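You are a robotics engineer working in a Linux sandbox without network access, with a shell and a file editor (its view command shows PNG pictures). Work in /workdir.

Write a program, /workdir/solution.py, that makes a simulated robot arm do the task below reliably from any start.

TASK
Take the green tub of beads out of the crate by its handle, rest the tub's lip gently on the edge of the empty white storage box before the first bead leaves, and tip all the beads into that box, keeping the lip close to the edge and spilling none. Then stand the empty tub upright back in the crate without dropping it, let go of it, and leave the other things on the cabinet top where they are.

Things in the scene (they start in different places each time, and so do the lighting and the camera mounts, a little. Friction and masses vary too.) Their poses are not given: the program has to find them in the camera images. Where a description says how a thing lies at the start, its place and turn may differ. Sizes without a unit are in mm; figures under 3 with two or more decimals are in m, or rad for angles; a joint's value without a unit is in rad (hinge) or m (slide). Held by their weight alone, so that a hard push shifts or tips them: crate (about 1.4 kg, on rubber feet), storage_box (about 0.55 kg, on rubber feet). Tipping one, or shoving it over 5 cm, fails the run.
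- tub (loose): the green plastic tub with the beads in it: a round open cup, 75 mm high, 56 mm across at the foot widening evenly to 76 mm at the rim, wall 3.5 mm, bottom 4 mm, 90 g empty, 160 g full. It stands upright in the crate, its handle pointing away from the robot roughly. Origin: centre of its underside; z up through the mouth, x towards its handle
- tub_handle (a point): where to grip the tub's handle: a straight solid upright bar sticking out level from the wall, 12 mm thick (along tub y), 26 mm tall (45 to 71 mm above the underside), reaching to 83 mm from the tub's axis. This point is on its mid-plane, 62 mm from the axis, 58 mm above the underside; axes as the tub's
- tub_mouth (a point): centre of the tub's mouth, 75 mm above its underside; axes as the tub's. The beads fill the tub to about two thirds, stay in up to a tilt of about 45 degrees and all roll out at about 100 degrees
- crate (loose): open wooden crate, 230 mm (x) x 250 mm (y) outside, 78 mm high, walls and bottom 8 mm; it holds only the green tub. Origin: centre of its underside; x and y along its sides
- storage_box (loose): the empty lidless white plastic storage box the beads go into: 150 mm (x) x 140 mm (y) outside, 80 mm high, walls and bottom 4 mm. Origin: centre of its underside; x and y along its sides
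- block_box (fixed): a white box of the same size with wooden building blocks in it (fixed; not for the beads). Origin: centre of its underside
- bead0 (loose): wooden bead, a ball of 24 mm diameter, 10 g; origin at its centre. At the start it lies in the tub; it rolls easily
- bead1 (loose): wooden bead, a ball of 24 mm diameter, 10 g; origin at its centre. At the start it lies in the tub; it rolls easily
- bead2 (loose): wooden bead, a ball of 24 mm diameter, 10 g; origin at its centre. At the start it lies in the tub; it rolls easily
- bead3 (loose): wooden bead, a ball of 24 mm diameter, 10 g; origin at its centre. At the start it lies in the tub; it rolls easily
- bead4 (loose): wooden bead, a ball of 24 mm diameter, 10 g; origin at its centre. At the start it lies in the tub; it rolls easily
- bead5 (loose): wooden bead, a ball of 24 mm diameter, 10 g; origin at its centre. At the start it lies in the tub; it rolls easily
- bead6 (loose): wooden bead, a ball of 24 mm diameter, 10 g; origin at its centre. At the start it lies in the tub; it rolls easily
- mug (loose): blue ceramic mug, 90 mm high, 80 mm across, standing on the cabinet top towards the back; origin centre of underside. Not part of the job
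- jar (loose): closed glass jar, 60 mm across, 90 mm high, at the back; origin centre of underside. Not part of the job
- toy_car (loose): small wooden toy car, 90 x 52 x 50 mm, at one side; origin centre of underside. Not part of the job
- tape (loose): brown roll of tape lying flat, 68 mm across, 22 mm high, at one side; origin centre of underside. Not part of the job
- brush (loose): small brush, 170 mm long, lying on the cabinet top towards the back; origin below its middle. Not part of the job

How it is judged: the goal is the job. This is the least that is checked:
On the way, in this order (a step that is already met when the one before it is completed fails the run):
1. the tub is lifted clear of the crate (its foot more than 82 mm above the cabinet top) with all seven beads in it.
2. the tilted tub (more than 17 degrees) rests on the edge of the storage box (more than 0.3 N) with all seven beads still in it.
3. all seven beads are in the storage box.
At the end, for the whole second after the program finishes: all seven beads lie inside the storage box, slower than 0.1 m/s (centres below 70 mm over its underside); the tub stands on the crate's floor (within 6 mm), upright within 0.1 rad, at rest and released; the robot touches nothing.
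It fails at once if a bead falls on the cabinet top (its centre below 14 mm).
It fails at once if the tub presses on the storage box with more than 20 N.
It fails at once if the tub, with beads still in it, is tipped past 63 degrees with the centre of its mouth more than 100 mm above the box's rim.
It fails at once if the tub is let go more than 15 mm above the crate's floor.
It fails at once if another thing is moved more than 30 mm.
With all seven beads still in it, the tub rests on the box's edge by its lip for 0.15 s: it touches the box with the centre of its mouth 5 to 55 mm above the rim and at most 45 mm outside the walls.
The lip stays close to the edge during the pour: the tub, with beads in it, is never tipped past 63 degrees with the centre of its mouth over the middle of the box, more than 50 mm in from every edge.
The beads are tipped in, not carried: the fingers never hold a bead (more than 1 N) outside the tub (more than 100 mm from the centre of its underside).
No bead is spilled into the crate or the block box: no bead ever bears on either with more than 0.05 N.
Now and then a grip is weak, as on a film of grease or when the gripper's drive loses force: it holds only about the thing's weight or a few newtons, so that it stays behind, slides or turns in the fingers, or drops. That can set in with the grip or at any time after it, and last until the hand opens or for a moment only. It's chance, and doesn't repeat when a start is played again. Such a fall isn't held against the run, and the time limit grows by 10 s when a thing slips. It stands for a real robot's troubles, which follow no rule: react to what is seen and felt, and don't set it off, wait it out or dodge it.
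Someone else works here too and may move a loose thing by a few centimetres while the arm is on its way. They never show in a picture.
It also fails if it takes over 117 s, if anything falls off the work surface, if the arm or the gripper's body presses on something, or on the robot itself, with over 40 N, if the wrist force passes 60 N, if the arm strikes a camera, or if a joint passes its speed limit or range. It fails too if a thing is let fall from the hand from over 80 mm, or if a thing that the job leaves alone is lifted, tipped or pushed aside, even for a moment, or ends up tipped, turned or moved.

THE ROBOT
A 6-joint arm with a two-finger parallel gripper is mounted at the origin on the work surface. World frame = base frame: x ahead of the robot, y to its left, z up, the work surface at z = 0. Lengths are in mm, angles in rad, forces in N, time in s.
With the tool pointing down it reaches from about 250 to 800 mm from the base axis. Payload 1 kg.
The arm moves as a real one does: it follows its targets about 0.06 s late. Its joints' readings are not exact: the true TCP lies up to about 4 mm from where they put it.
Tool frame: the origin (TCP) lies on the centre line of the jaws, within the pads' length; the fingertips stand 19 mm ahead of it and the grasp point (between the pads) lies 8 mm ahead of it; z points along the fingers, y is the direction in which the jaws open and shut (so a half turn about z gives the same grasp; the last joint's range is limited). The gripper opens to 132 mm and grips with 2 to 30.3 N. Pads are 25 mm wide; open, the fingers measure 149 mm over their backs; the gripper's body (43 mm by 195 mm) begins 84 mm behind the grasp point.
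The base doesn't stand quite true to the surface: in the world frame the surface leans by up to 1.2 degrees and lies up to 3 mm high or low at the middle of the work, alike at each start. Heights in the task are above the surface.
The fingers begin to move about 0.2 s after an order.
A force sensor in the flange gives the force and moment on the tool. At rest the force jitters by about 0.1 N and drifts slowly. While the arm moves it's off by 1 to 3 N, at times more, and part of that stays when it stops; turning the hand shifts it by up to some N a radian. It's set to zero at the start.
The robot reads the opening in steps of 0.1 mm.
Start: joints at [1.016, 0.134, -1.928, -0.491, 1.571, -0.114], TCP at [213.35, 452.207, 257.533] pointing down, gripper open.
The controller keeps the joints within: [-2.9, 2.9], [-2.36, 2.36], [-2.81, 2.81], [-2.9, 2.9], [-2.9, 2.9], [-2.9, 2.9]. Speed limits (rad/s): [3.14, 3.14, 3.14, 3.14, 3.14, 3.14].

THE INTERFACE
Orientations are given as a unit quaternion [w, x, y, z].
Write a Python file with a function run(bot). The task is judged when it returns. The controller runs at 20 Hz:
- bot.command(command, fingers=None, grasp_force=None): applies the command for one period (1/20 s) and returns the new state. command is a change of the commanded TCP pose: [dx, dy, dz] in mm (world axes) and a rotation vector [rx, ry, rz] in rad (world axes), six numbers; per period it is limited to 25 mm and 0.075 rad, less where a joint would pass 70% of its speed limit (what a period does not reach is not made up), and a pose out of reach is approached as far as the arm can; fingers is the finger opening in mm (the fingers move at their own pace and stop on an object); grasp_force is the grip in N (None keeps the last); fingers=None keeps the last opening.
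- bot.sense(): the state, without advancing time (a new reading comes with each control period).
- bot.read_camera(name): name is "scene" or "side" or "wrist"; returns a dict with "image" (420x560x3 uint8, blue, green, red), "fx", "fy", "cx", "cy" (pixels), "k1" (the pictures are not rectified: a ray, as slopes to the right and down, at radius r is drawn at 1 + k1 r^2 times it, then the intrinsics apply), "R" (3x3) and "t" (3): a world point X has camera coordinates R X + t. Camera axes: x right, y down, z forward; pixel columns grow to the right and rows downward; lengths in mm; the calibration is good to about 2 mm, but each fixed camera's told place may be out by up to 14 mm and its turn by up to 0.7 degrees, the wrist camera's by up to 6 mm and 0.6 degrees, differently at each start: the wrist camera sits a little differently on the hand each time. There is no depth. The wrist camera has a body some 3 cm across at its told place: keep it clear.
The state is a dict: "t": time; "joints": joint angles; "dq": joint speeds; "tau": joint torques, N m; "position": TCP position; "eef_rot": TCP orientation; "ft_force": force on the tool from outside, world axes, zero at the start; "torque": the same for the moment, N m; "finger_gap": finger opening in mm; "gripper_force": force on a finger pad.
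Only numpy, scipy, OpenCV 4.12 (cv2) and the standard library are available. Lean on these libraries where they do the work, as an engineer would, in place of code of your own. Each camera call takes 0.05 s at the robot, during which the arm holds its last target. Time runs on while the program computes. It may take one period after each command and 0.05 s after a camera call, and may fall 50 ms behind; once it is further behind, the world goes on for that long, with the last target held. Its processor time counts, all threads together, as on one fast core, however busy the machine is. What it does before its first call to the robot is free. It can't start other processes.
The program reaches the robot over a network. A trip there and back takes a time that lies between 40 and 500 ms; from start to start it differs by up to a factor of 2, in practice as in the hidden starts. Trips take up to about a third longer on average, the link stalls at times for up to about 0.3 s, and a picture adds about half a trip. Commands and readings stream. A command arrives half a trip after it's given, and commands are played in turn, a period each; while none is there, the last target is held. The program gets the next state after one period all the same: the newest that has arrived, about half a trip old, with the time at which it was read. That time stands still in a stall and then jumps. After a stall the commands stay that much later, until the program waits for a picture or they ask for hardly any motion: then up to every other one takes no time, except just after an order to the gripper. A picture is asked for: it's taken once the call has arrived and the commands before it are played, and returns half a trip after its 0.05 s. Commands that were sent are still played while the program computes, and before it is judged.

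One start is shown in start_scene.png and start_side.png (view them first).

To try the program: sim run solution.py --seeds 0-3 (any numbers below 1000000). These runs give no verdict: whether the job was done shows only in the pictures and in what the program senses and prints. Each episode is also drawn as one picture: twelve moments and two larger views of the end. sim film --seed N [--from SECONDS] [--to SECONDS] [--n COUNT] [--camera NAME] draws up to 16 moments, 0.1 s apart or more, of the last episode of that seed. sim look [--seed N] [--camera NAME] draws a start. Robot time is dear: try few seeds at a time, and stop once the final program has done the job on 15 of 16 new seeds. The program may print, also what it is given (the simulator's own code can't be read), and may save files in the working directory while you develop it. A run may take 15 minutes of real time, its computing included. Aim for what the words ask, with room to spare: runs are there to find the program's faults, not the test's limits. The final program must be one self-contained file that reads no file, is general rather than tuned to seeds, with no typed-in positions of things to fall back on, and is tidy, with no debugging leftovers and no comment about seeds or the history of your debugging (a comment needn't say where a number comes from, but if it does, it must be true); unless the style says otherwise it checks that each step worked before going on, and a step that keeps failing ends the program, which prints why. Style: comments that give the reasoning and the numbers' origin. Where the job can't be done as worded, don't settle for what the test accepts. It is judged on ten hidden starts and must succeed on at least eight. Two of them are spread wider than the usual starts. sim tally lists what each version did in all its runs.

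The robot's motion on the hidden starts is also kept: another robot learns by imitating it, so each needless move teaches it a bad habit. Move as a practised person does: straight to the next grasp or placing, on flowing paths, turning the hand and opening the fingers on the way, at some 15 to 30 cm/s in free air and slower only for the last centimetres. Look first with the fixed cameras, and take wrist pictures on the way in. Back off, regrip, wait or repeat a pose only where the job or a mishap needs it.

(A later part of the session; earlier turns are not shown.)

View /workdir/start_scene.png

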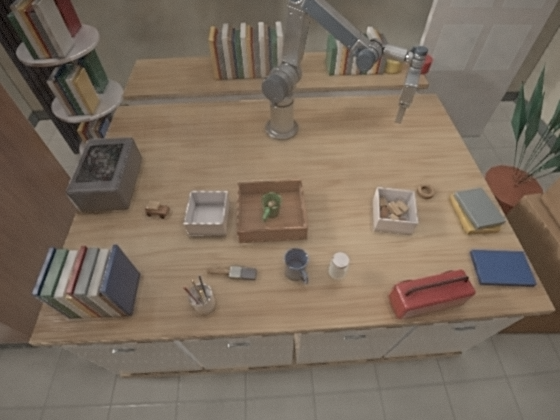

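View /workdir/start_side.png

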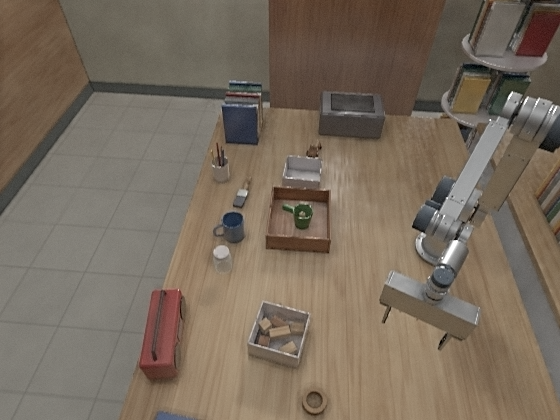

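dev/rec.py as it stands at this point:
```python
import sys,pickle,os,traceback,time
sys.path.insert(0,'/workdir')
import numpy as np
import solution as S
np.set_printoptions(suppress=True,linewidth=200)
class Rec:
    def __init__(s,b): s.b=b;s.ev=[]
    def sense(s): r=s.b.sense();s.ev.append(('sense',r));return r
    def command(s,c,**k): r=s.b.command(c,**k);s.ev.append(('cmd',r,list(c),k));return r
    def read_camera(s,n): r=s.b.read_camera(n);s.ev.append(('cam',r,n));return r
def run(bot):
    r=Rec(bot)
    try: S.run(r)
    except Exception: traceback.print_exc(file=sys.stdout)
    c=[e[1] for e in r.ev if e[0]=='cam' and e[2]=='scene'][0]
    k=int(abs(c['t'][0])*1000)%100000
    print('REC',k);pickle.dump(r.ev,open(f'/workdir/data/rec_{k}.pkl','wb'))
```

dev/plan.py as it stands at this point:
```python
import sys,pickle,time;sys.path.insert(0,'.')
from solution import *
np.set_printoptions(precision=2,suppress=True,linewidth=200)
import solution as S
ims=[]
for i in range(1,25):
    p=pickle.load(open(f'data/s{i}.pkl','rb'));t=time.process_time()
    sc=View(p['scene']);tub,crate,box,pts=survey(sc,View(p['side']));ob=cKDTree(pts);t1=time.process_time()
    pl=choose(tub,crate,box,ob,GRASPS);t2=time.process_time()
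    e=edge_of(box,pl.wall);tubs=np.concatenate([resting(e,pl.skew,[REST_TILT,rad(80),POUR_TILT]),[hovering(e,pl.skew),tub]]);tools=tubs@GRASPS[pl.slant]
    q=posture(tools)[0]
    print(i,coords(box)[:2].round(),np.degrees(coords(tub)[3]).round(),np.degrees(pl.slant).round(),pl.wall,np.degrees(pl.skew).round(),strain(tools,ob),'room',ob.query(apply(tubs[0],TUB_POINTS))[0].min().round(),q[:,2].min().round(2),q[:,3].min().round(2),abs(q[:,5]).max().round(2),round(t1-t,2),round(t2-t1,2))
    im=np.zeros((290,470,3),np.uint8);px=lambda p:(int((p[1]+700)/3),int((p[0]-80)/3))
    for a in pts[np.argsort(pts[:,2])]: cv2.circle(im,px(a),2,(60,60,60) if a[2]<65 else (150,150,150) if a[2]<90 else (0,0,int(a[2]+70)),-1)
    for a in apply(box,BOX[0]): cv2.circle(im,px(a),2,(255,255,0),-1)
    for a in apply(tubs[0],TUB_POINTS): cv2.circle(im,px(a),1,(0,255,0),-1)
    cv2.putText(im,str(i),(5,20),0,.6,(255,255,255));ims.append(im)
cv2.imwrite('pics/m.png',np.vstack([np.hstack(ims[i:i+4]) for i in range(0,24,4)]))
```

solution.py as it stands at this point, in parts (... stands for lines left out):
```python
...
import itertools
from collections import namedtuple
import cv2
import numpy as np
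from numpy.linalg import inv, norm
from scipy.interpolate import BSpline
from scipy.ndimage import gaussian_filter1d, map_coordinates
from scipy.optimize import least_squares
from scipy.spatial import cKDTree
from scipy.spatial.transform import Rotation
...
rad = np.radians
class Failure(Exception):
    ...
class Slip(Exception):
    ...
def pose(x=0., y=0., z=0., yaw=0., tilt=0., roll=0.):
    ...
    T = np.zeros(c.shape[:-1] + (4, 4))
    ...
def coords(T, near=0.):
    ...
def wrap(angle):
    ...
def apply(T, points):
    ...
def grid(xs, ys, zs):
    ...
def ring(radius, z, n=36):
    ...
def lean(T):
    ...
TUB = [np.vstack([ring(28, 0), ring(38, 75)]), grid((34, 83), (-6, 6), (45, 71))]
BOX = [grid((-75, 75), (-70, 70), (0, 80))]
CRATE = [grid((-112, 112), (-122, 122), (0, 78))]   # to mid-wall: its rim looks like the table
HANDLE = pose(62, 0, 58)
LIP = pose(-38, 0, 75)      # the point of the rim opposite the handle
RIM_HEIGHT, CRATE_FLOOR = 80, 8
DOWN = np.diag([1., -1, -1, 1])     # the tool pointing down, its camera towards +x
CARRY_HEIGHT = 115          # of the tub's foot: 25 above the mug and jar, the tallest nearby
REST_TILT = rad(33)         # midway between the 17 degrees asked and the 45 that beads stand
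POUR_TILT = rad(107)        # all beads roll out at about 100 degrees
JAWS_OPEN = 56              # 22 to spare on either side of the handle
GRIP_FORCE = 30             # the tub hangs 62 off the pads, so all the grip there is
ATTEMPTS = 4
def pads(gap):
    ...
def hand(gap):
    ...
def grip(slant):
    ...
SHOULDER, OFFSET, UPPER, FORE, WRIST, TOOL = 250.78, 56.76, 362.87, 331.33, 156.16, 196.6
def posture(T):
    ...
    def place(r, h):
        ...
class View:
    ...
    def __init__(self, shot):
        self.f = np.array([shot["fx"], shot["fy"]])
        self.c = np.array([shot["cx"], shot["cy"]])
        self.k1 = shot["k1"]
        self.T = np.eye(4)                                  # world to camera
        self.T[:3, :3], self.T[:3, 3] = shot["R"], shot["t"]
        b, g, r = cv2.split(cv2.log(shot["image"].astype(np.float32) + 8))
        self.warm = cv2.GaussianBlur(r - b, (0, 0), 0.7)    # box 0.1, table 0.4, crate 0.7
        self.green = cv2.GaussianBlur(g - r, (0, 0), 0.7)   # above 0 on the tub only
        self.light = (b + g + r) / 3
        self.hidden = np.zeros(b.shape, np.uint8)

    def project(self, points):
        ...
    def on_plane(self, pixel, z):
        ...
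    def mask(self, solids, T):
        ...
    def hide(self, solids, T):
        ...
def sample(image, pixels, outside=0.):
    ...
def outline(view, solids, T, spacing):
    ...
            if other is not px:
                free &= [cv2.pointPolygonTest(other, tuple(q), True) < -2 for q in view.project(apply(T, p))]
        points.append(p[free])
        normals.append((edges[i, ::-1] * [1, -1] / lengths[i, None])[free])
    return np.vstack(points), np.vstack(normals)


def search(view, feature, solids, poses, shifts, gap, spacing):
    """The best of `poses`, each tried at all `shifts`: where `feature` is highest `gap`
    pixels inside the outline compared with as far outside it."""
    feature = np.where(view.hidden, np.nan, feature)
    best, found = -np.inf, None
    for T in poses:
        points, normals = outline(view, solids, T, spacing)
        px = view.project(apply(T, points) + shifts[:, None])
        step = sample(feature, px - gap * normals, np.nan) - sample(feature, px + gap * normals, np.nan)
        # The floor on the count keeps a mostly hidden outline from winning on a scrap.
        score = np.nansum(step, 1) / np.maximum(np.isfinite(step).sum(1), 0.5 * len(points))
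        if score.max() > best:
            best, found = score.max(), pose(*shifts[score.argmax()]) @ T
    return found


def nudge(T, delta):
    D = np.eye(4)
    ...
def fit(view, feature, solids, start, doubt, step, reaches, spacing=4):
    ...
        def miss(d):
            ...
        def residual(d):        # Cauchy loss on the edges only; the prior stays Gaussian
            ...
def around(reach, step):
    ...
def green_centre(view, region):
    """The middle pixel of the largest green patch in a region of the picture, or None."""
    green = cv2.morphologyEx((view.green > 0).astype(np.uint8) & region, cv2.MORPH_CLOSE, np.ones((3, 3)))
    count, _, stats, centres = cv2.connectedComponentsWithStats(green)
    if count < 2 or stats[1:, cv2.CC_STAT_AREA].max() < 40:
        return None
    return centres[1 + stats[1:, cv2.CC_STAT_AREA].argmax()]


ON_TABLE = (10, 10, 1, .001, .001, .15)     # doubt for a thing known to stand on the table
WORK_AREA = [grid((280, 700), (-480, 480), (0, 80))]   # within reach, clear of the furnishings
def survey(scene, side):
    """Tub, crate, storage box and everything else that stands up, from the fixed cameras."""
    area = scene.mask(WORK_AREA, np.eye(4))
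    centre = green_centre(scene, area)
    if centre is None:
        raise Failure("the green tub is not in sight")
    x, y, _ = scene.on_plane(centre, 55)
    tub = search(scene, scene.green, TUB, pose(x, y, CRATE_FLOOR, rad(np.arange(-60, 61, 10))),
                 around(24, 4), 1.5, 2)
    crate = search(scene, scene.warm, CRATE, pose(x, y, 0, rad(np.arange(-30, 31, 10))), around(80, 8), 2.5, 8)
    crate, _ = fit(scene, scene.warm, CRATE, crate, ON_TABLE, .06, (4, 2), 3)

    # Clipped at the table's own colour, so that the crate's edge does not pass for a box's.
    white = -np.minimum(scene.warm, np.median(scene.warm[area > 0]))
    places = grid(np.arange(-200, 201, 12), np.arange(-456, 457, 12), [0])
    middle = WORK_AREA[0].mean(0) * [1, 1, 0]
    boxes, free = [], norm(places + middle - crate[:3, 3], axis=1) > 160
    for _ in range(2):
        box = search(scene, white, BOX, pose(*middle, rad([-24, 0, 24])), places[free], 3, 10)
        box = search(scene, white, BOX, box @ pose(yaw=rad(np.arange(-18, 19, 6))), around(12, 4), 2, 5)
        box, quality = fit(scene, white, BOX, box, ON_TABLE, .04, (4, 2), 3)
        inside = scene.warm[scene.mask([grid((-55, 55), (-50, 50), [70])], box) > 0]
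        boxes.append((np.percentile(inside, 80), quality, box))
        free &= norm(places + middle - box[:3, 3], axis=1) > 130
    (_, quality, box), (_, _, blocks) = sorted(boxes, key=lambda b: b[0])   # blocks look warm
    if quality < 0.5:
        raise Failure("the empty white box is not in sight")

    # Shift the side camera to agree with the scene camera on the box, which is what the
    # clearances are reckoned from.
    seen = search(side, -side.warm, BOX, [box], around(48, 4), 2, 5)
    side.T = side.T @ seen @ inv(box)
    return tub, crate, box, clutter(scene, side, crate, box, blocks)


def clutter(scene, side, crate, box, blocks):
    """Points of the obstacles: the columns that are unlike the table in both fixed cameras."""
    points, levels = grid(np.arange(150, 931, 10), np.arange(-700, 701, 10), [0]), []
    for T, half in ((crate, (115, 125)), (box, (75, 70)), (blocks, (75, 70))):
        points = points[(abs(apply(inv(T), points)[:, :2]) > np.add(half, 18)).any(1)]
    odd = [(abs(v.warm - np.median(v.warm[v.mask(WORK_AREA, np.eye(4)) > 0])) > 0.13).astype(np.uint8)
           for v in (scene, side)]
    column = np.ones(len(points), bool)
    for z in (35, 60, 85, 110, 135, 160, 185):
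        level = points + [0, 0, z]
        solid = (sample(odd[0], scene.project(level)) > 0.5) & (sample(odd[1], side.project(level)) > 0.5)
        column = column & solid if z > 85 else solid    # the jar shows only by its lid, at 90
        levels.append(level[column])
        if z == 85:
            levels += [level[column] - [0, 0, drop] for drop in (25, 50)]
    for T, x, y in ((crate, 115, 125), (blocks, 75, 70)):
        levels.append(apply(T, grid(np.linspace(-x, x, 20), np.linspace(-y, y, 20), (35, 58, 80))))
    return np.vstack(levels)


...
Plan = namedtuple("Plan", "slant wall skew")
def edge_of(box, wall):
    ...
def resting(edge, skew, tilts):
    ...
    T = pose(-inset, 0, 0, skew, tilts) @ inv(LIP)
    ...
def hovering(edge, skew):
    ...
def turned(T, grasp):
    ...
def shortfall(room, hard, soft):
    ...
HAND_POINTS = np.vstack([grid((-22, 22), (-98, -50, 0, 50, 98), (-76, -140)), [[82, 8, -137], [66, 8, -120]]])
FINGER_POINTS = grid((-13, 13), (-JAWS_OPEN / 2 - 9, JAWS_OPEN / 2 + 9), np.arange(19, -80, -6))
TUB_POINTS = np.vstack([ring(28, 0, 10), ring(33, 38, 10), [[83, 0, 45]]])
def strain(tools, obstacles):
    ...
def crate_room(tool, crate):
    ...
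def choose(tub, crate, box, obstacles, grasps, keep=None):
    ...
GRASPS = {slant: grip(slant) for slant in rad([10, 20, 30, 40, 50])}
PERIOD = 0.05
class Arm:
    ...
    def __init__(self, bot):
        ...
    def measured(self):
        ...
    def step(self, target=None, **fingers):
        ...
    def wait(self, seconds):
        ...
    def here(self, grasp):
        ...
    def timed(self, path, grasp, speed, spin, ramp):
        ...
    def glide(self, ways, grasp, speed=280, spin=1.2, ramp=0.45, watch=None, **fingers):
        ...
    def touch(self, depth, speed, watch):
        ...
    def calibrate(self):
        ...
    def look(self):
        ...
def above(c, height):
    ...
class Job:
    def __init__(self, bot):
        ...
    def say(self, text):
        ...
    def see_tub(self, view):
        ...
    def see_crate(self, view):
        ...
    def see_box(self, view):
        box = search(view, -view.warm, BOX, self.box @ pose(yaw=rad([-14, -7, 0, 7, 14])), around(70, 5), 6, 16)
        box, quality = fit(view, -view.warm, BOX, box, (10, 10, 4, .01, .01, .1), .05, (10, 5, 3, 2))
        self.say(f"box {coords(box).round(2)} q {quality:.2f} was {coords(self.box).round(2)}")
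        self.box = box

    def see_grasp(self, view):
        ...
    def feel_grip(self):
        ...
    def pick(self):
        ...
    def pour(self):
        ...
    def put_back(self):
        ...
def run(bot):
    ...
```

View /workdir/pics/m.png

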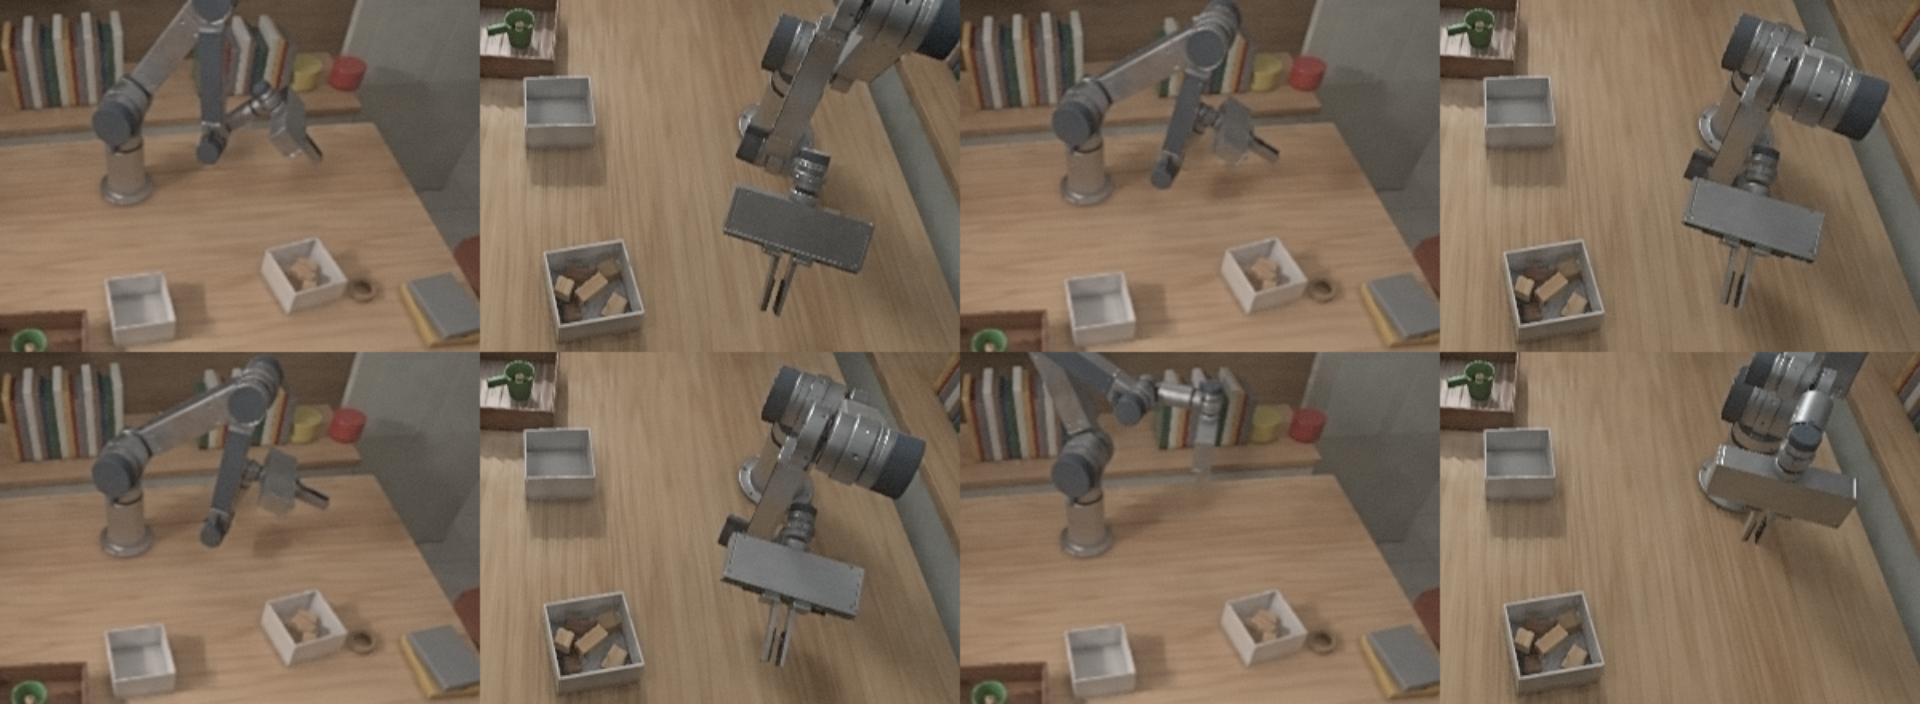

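```bash
cd /workdir; python3 - <<'E'
s=open('dev/plan.py').read()
s=s.replace("    pl=choose(tub,crate,box,ob,GRASPS);t2","    try: pl=choose(tub,crate,box,ob,GRASPS)\n    except Failure: pl=Plan(rad(40),0,0.);print('FAIL',coords(tub),coords(crate))\n    t2")
open('dev/plan.py','w').write(s)
E
python3 dev/plan.py | tail -7
```

View /workdir/pics/m.png

```text
FAIL [713.11 -40.4    8.    -0.17  -0.     0.  ] [693.33  35.18  -0.27  -0.25   0.     0.  ]
19 [ 433. -307.] -10.0 40.0 0 0.0 [ 0.  0.  0.  0. 24.] room 140.0 -2.09 -2.39 0.67 0.21 0.04
20 [ 571. -283.] 20.0 40.0 0 26.0 [0.   0.   0.07 0.   0.01] room 50.0 -1.68 -1.57 1.06 0.22 0.04
21 [417. 335.] -20.0 40.0 0 13.0 [0.   0.   0.1  0.   0.01] room 168.0 -2.05 -2.59 0.33 0.23 0.04
22 [422. 313.] 0.0 40.0 0 0.0 [0.   0.   0.04 0.   0.01] room 93.0 -2.04 -2.56 0.39 0.22 0.04
23 [608. -59.] 0.0 40.0 3 -13.0 [0.   0.02 0.01 0.   0.01] room 95.0 -1.69 -0.68 2.32 0.22 0.04
24 [530.  55.] -20.0 40.0 0 -26.0 [0.   0.   0.06 0.   0.01] room 32.0 -1.97 -2.43 0.56 0.23 0.05
```

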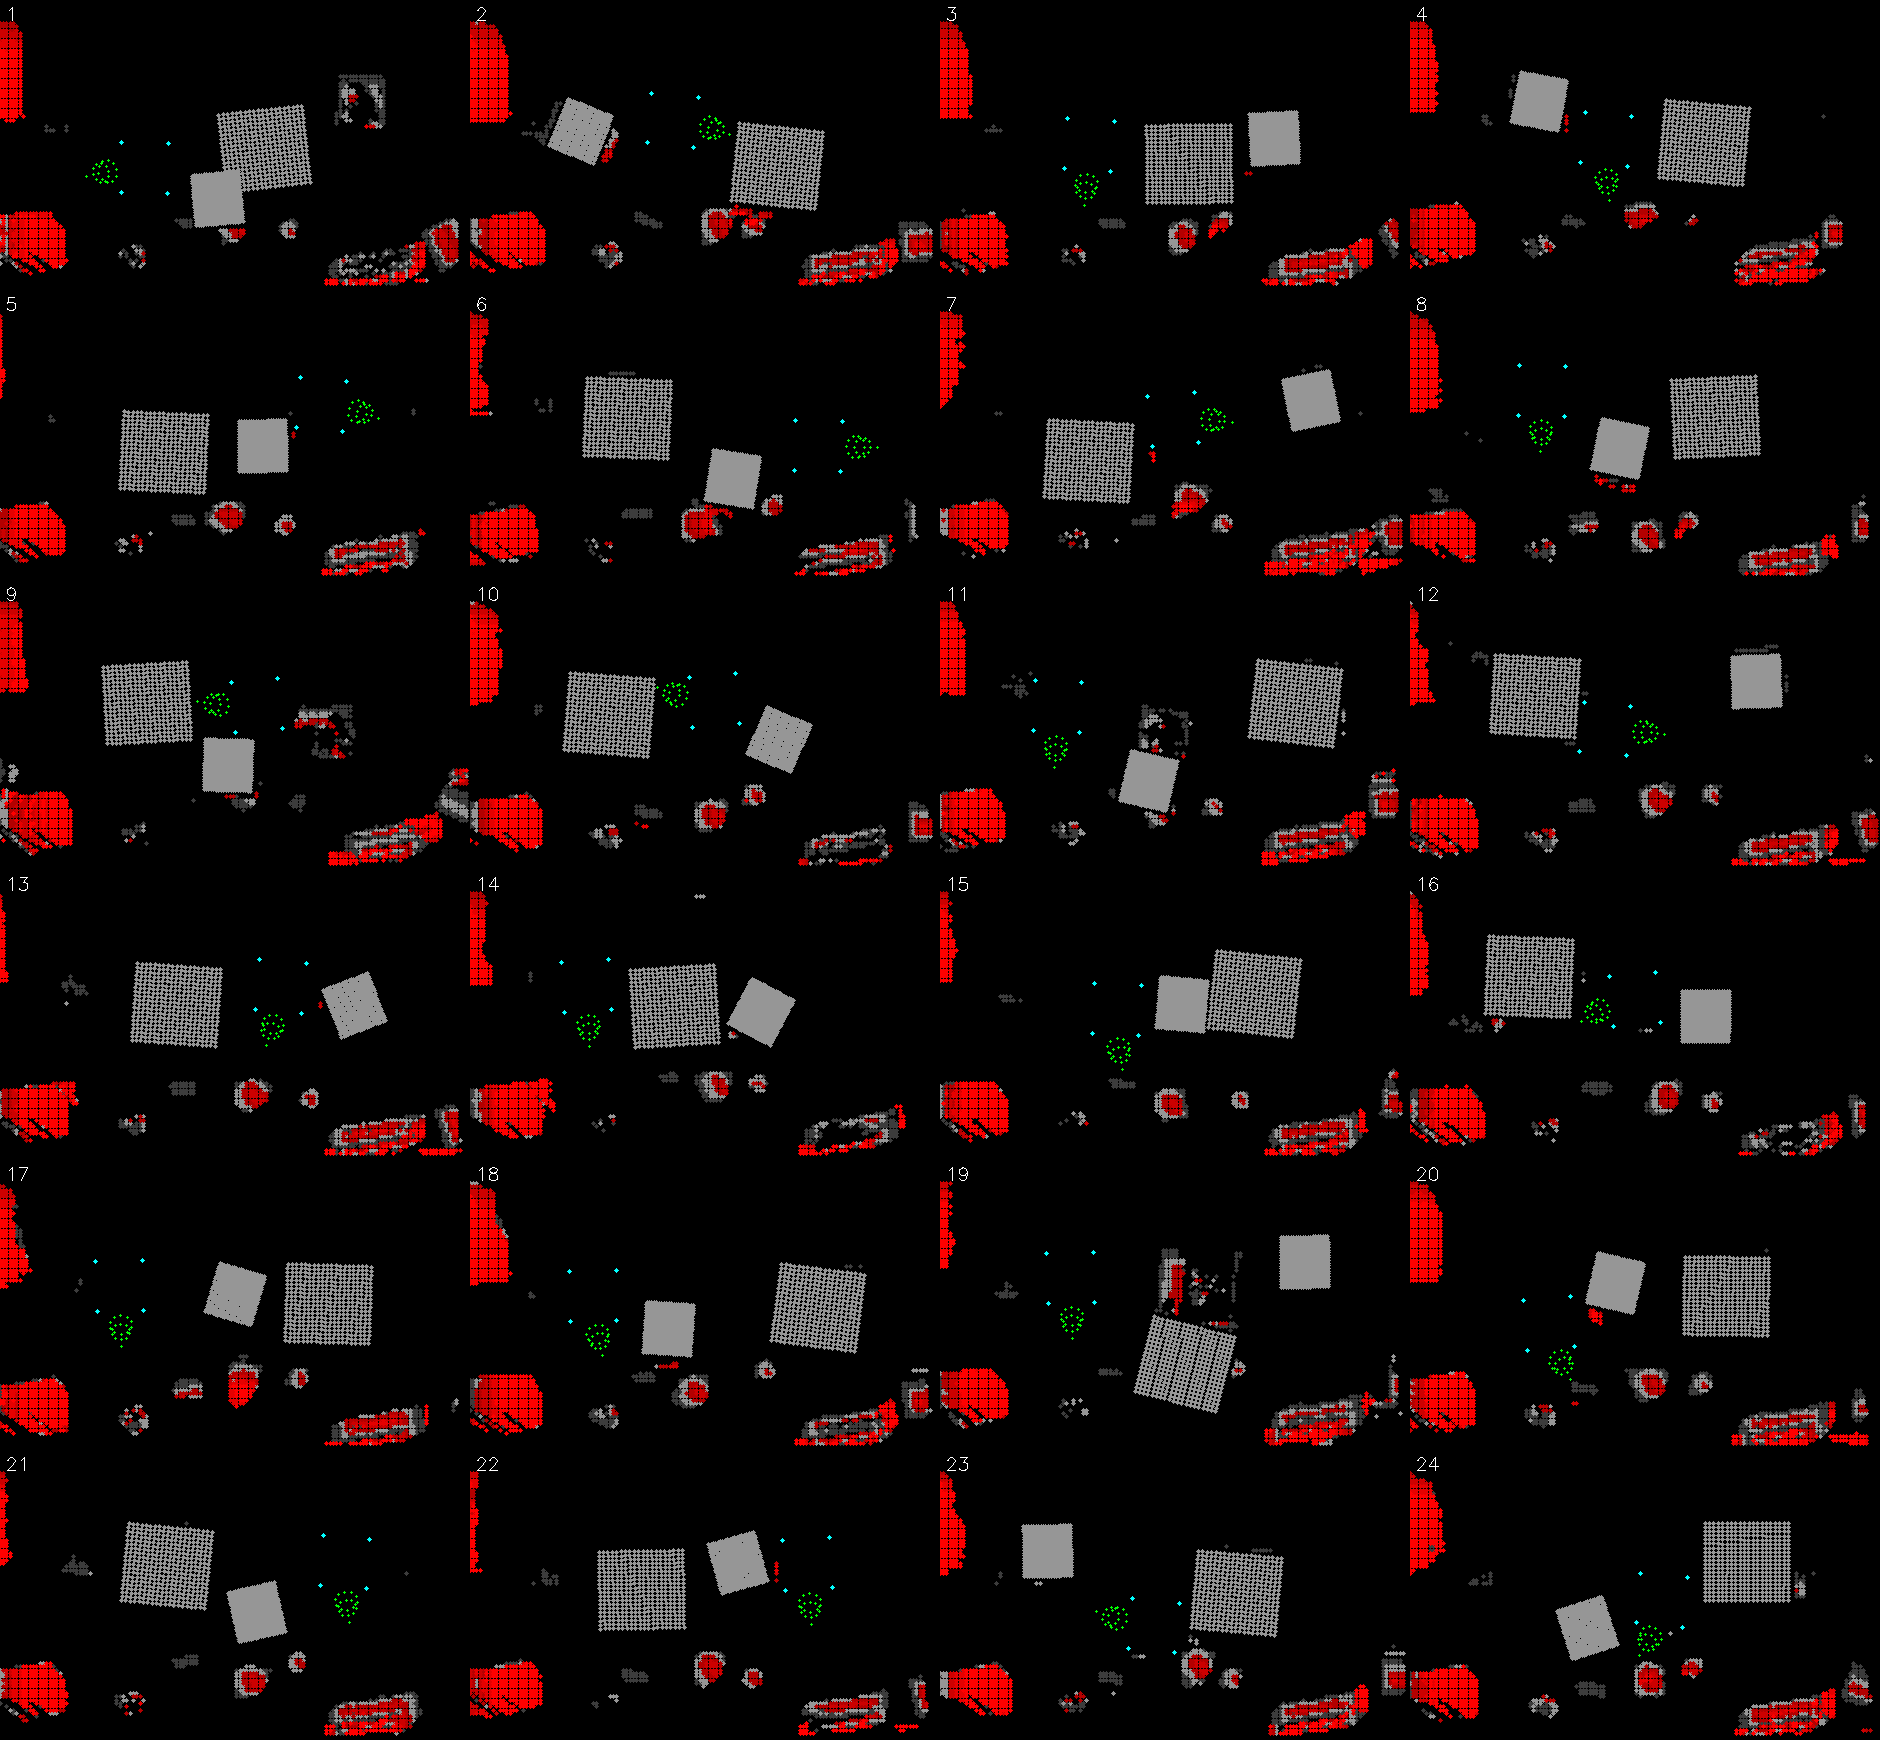

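```bash
cd /workdir; python3 - <<'E'
s=open('solution.py').read()
s=s.replace("cv2.GaussianBlur(g - r, (0, 0), 0.7)   # above 0 on the tub only","cv2.GaussianBlur(g - np.maximum(r, b), (0, 0), 0.7)    # above 0 on the tub only")
s=s.replace("(view.green > 0).astype","(view.green > 0.04).astype")
s=s.replace("def search(view, feature, solids, poses, shifts, gap, spacing):","def search(view, feature, solids, poses, shifts, gap, spacing, cap=0.4):")
s=s.replace('''pixels inside the outline compared with as far outside it."""''','''pixels inside the outline compared with as far outside it.  No point counts for more
    than `cap`, so that a whole faint outline beats a part of a strong one."""''')
s=s.replace("score = np.nansum(step, 1) /","score = np.nansum(np.clip(step, -cap, cap), 1) /")
s=s.replace("places[free], 3, 10)","places[free], 3, 8, 0.12)").replace("around(12, 4), 2, 5)","around(12, 4), 2, 5, 0.2)")
s=s.replace("around(48, 4), 2, 5)","around(48, 4), 2, 5, 0.2)").replace("around(70, 5), 6, 16)","around(70, 5), 6, 16, 0.2)")
s=s.replace("solid = (sample(odd[0], scene.project(level)) > 0.5) & (sample(odd[1], side.project(level)) > 0.5)","solid = (sample(odd[0], scene.project(level)) > 0) & (sample(odd[1], side.project(level)) > 0)")
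open('solution.py','w').write(s)
E
python3 dev/plan.py; sim run dev/rec.py --seeds 3
```

View /workdir/pics/m.png

```text
1 [ 584. -265.] -10.0 40.0 3 13.0 [0.   0.   0.04 0.   0.03] room 140.0 -1.67 -2.02 0.74 0.27 0.04
2 [440. -92.] 20.0 30.0 1 -13.0 [0.   0.   0.17 0.   0.83] room 49.0 -2.28 -0.92 2.61 0.25 0.05
3 [ 514. -253.] -10.0 40.0 0 0.0 [0.   0.   0.   0.   0.47] room 78.0 -1.94 -2.47 0.41 0.24 0.04
4 [ 499. -112.] 20.0 40.0 0 26.0 [0.   0.   0.07 0.   0.01] room 58.0 -2.12 -2.42 0.66 0.24 0.04
5 [423. 264.] -10.0 40.0 1 -13.0 [0.   0.   0.   0.   0.01] room 127.0 -2.25 -2.45 0.73 0.24 0.04
6 [548. 345.] -20.0 40.0 1 0.0 [0.   0.   0.04 0.   0.01] room 81.0 -1.72 -1.68 1.01 0.24 0.05
7 [468.  -0.] 20.0 40.0 1 0.0 [0.   0.   0.16 0.   0.01] room 173.0 -2.13 -0.86 2.52 0.24 0.05
8 [ 382. -304.] -10.0 40.0 0 0.0 [0.   0.   0.   0.   0.01] room 140.0 -2.23 -2.48 0.69 0.27 0.05
9 [456.  70.] 10.0 40.0 3 -13.0 [0.   0.   0.   0.   0.01] room 49.0 -2.22 -0.88 2.45 0.31 0.05
10 [441.  33.] -20.0 50.0 0 -26.0 [0.   0.   0.04 0.   0.2 ] room 93.0 -2.37 -2.56 0.34 0.25 0.05
11 [ 461. -348.] 0.0 40.0 0 0.0 [0.   0.   0.   0.   0.01] room 105.0 -1.93 -2.32 0.62 0.26 0.04
12 [ 527. -114.] 0.0 40.0 1 0.0 [0.   0.   0.   0.02 0.01] room 128.0 -1.93 -0.8 2.5 0.24 0.05
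13 [429. 142.] 0.0 50.0 0 -13.0 [0.   0.   0.02 0.   0.21] room 105.0 -2.33 -2.43 0.49 0.23 0.04
14 [ 427. -351.] 10.0 40.0 0 0.0 [0.   0.   0.   0.   0.01] room 105.0 -2.02 -2.23 0.77 0.24 0.05
15 [ 498. -170.] -10.0 40.0 0 13.0 [0.   0.   0.   0.   0.01] room 61.0 -2.08 -2.49 0.55 0.26 0.05
16 [468. -25.] 0.0 50.0 3 26.0 [0.   0.   0.34 0.   0.25] room 50.0 -2.38 -2.14 0.8 0.25 0.04
17 [ 458. -341.] 0.0 40.0 0 0.0 [0.   0.   0.   0.   0.01] room 138.0 -1.95 -2.27 0.69 0.24 0.04
18 [ 488. -330.] 10.0 30.0 0 13.0 [0.   0.   0.34 0.   0.  ] room 108.0 -1.83 -2.29 0.82 0.24 0.05
19 [ 433. -307.] 0.0 40.0 0 0.0 [0.   0.   0.   0.   0.01] room 126.0 -2.09 -2.39 0.67 0.23 0.04
20 [ 571. -283.] 20.0 40.0 0 26.0 [0.   0.   0.07 0.   0.01] room 50.0 -1.68 -1.57 1.06 0.24 0.05
21 [417. 335.] -20.0 40.0 0 13.0 [0.   0.   0.1  0.   0.01] room 162.0 -2.05 -2.59 0.33 0.24 0.05
22 [422. 313.] 0.0 40.0 0 0.0 [0.   0.   0.04 0.   0.01] room 87.0 -2.04 -2.56 0.39 0.27 0.04
23 [608. -59.] 0.0 40.0 3 -13.0 [0.   0.02 0.01 0.   0.01] room 95.0 -1.69 -0.68 2.32 0.24 0.05
24 [530.  55.] -20.0 50.0 3 -26.0 [0.   0.   0.   0.   0.21] room 41.0 -2.23 -1.02 2.57 0.24 0.05
seed 3: ran (17.02 s, 0.16 s of it while the program computed)
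  peaks (forces smoothed over 0.04 s; joint_speed as a share of its limit): {'wrist_N': 4.21, 'joint_speed': 0.44}; upsets: ['storage_box was moved 25 mm at 9.0 s']
  printed:
      4.8 s  tub [544.6   49.46   7.6   -0.04   0.02  -0.01] q 1.04 was [546.45  49.43   8.    -0.17  -0.     0.  ]
      4.8 s  crate [562.36  46.78  -1.94  -0.     0.    -0.  ] q 0.58 was [572.17  47.18  -1.26   0.02   0.    -0.  ]
      4.8 s  Plan(slant=np.float64(0.6981317007977318), wall=0, skew=np.float64(0.0))
      6.8 s  gap 11.865 29.973579347133636
      7.8 s  held [ 2.564 -0.398 -3.079 -0.    -0.052  0.005] q 1.02
     10.2 s  held [-7.664  0.385 -0.551 -0.001  0.064 -0.001] q 1.02
     10.2 s  box [ 500.32 -230.77    4.86   -0.07    0.     -0.02] q 0.91 was [ 514.22 -252.51   -0.37   -0.07    0.     -0.  ]
    Stopped: no edge
    REC 1875
seed 3 drawn, picture: /workdir/pics/film_27_3.png
1 run
```

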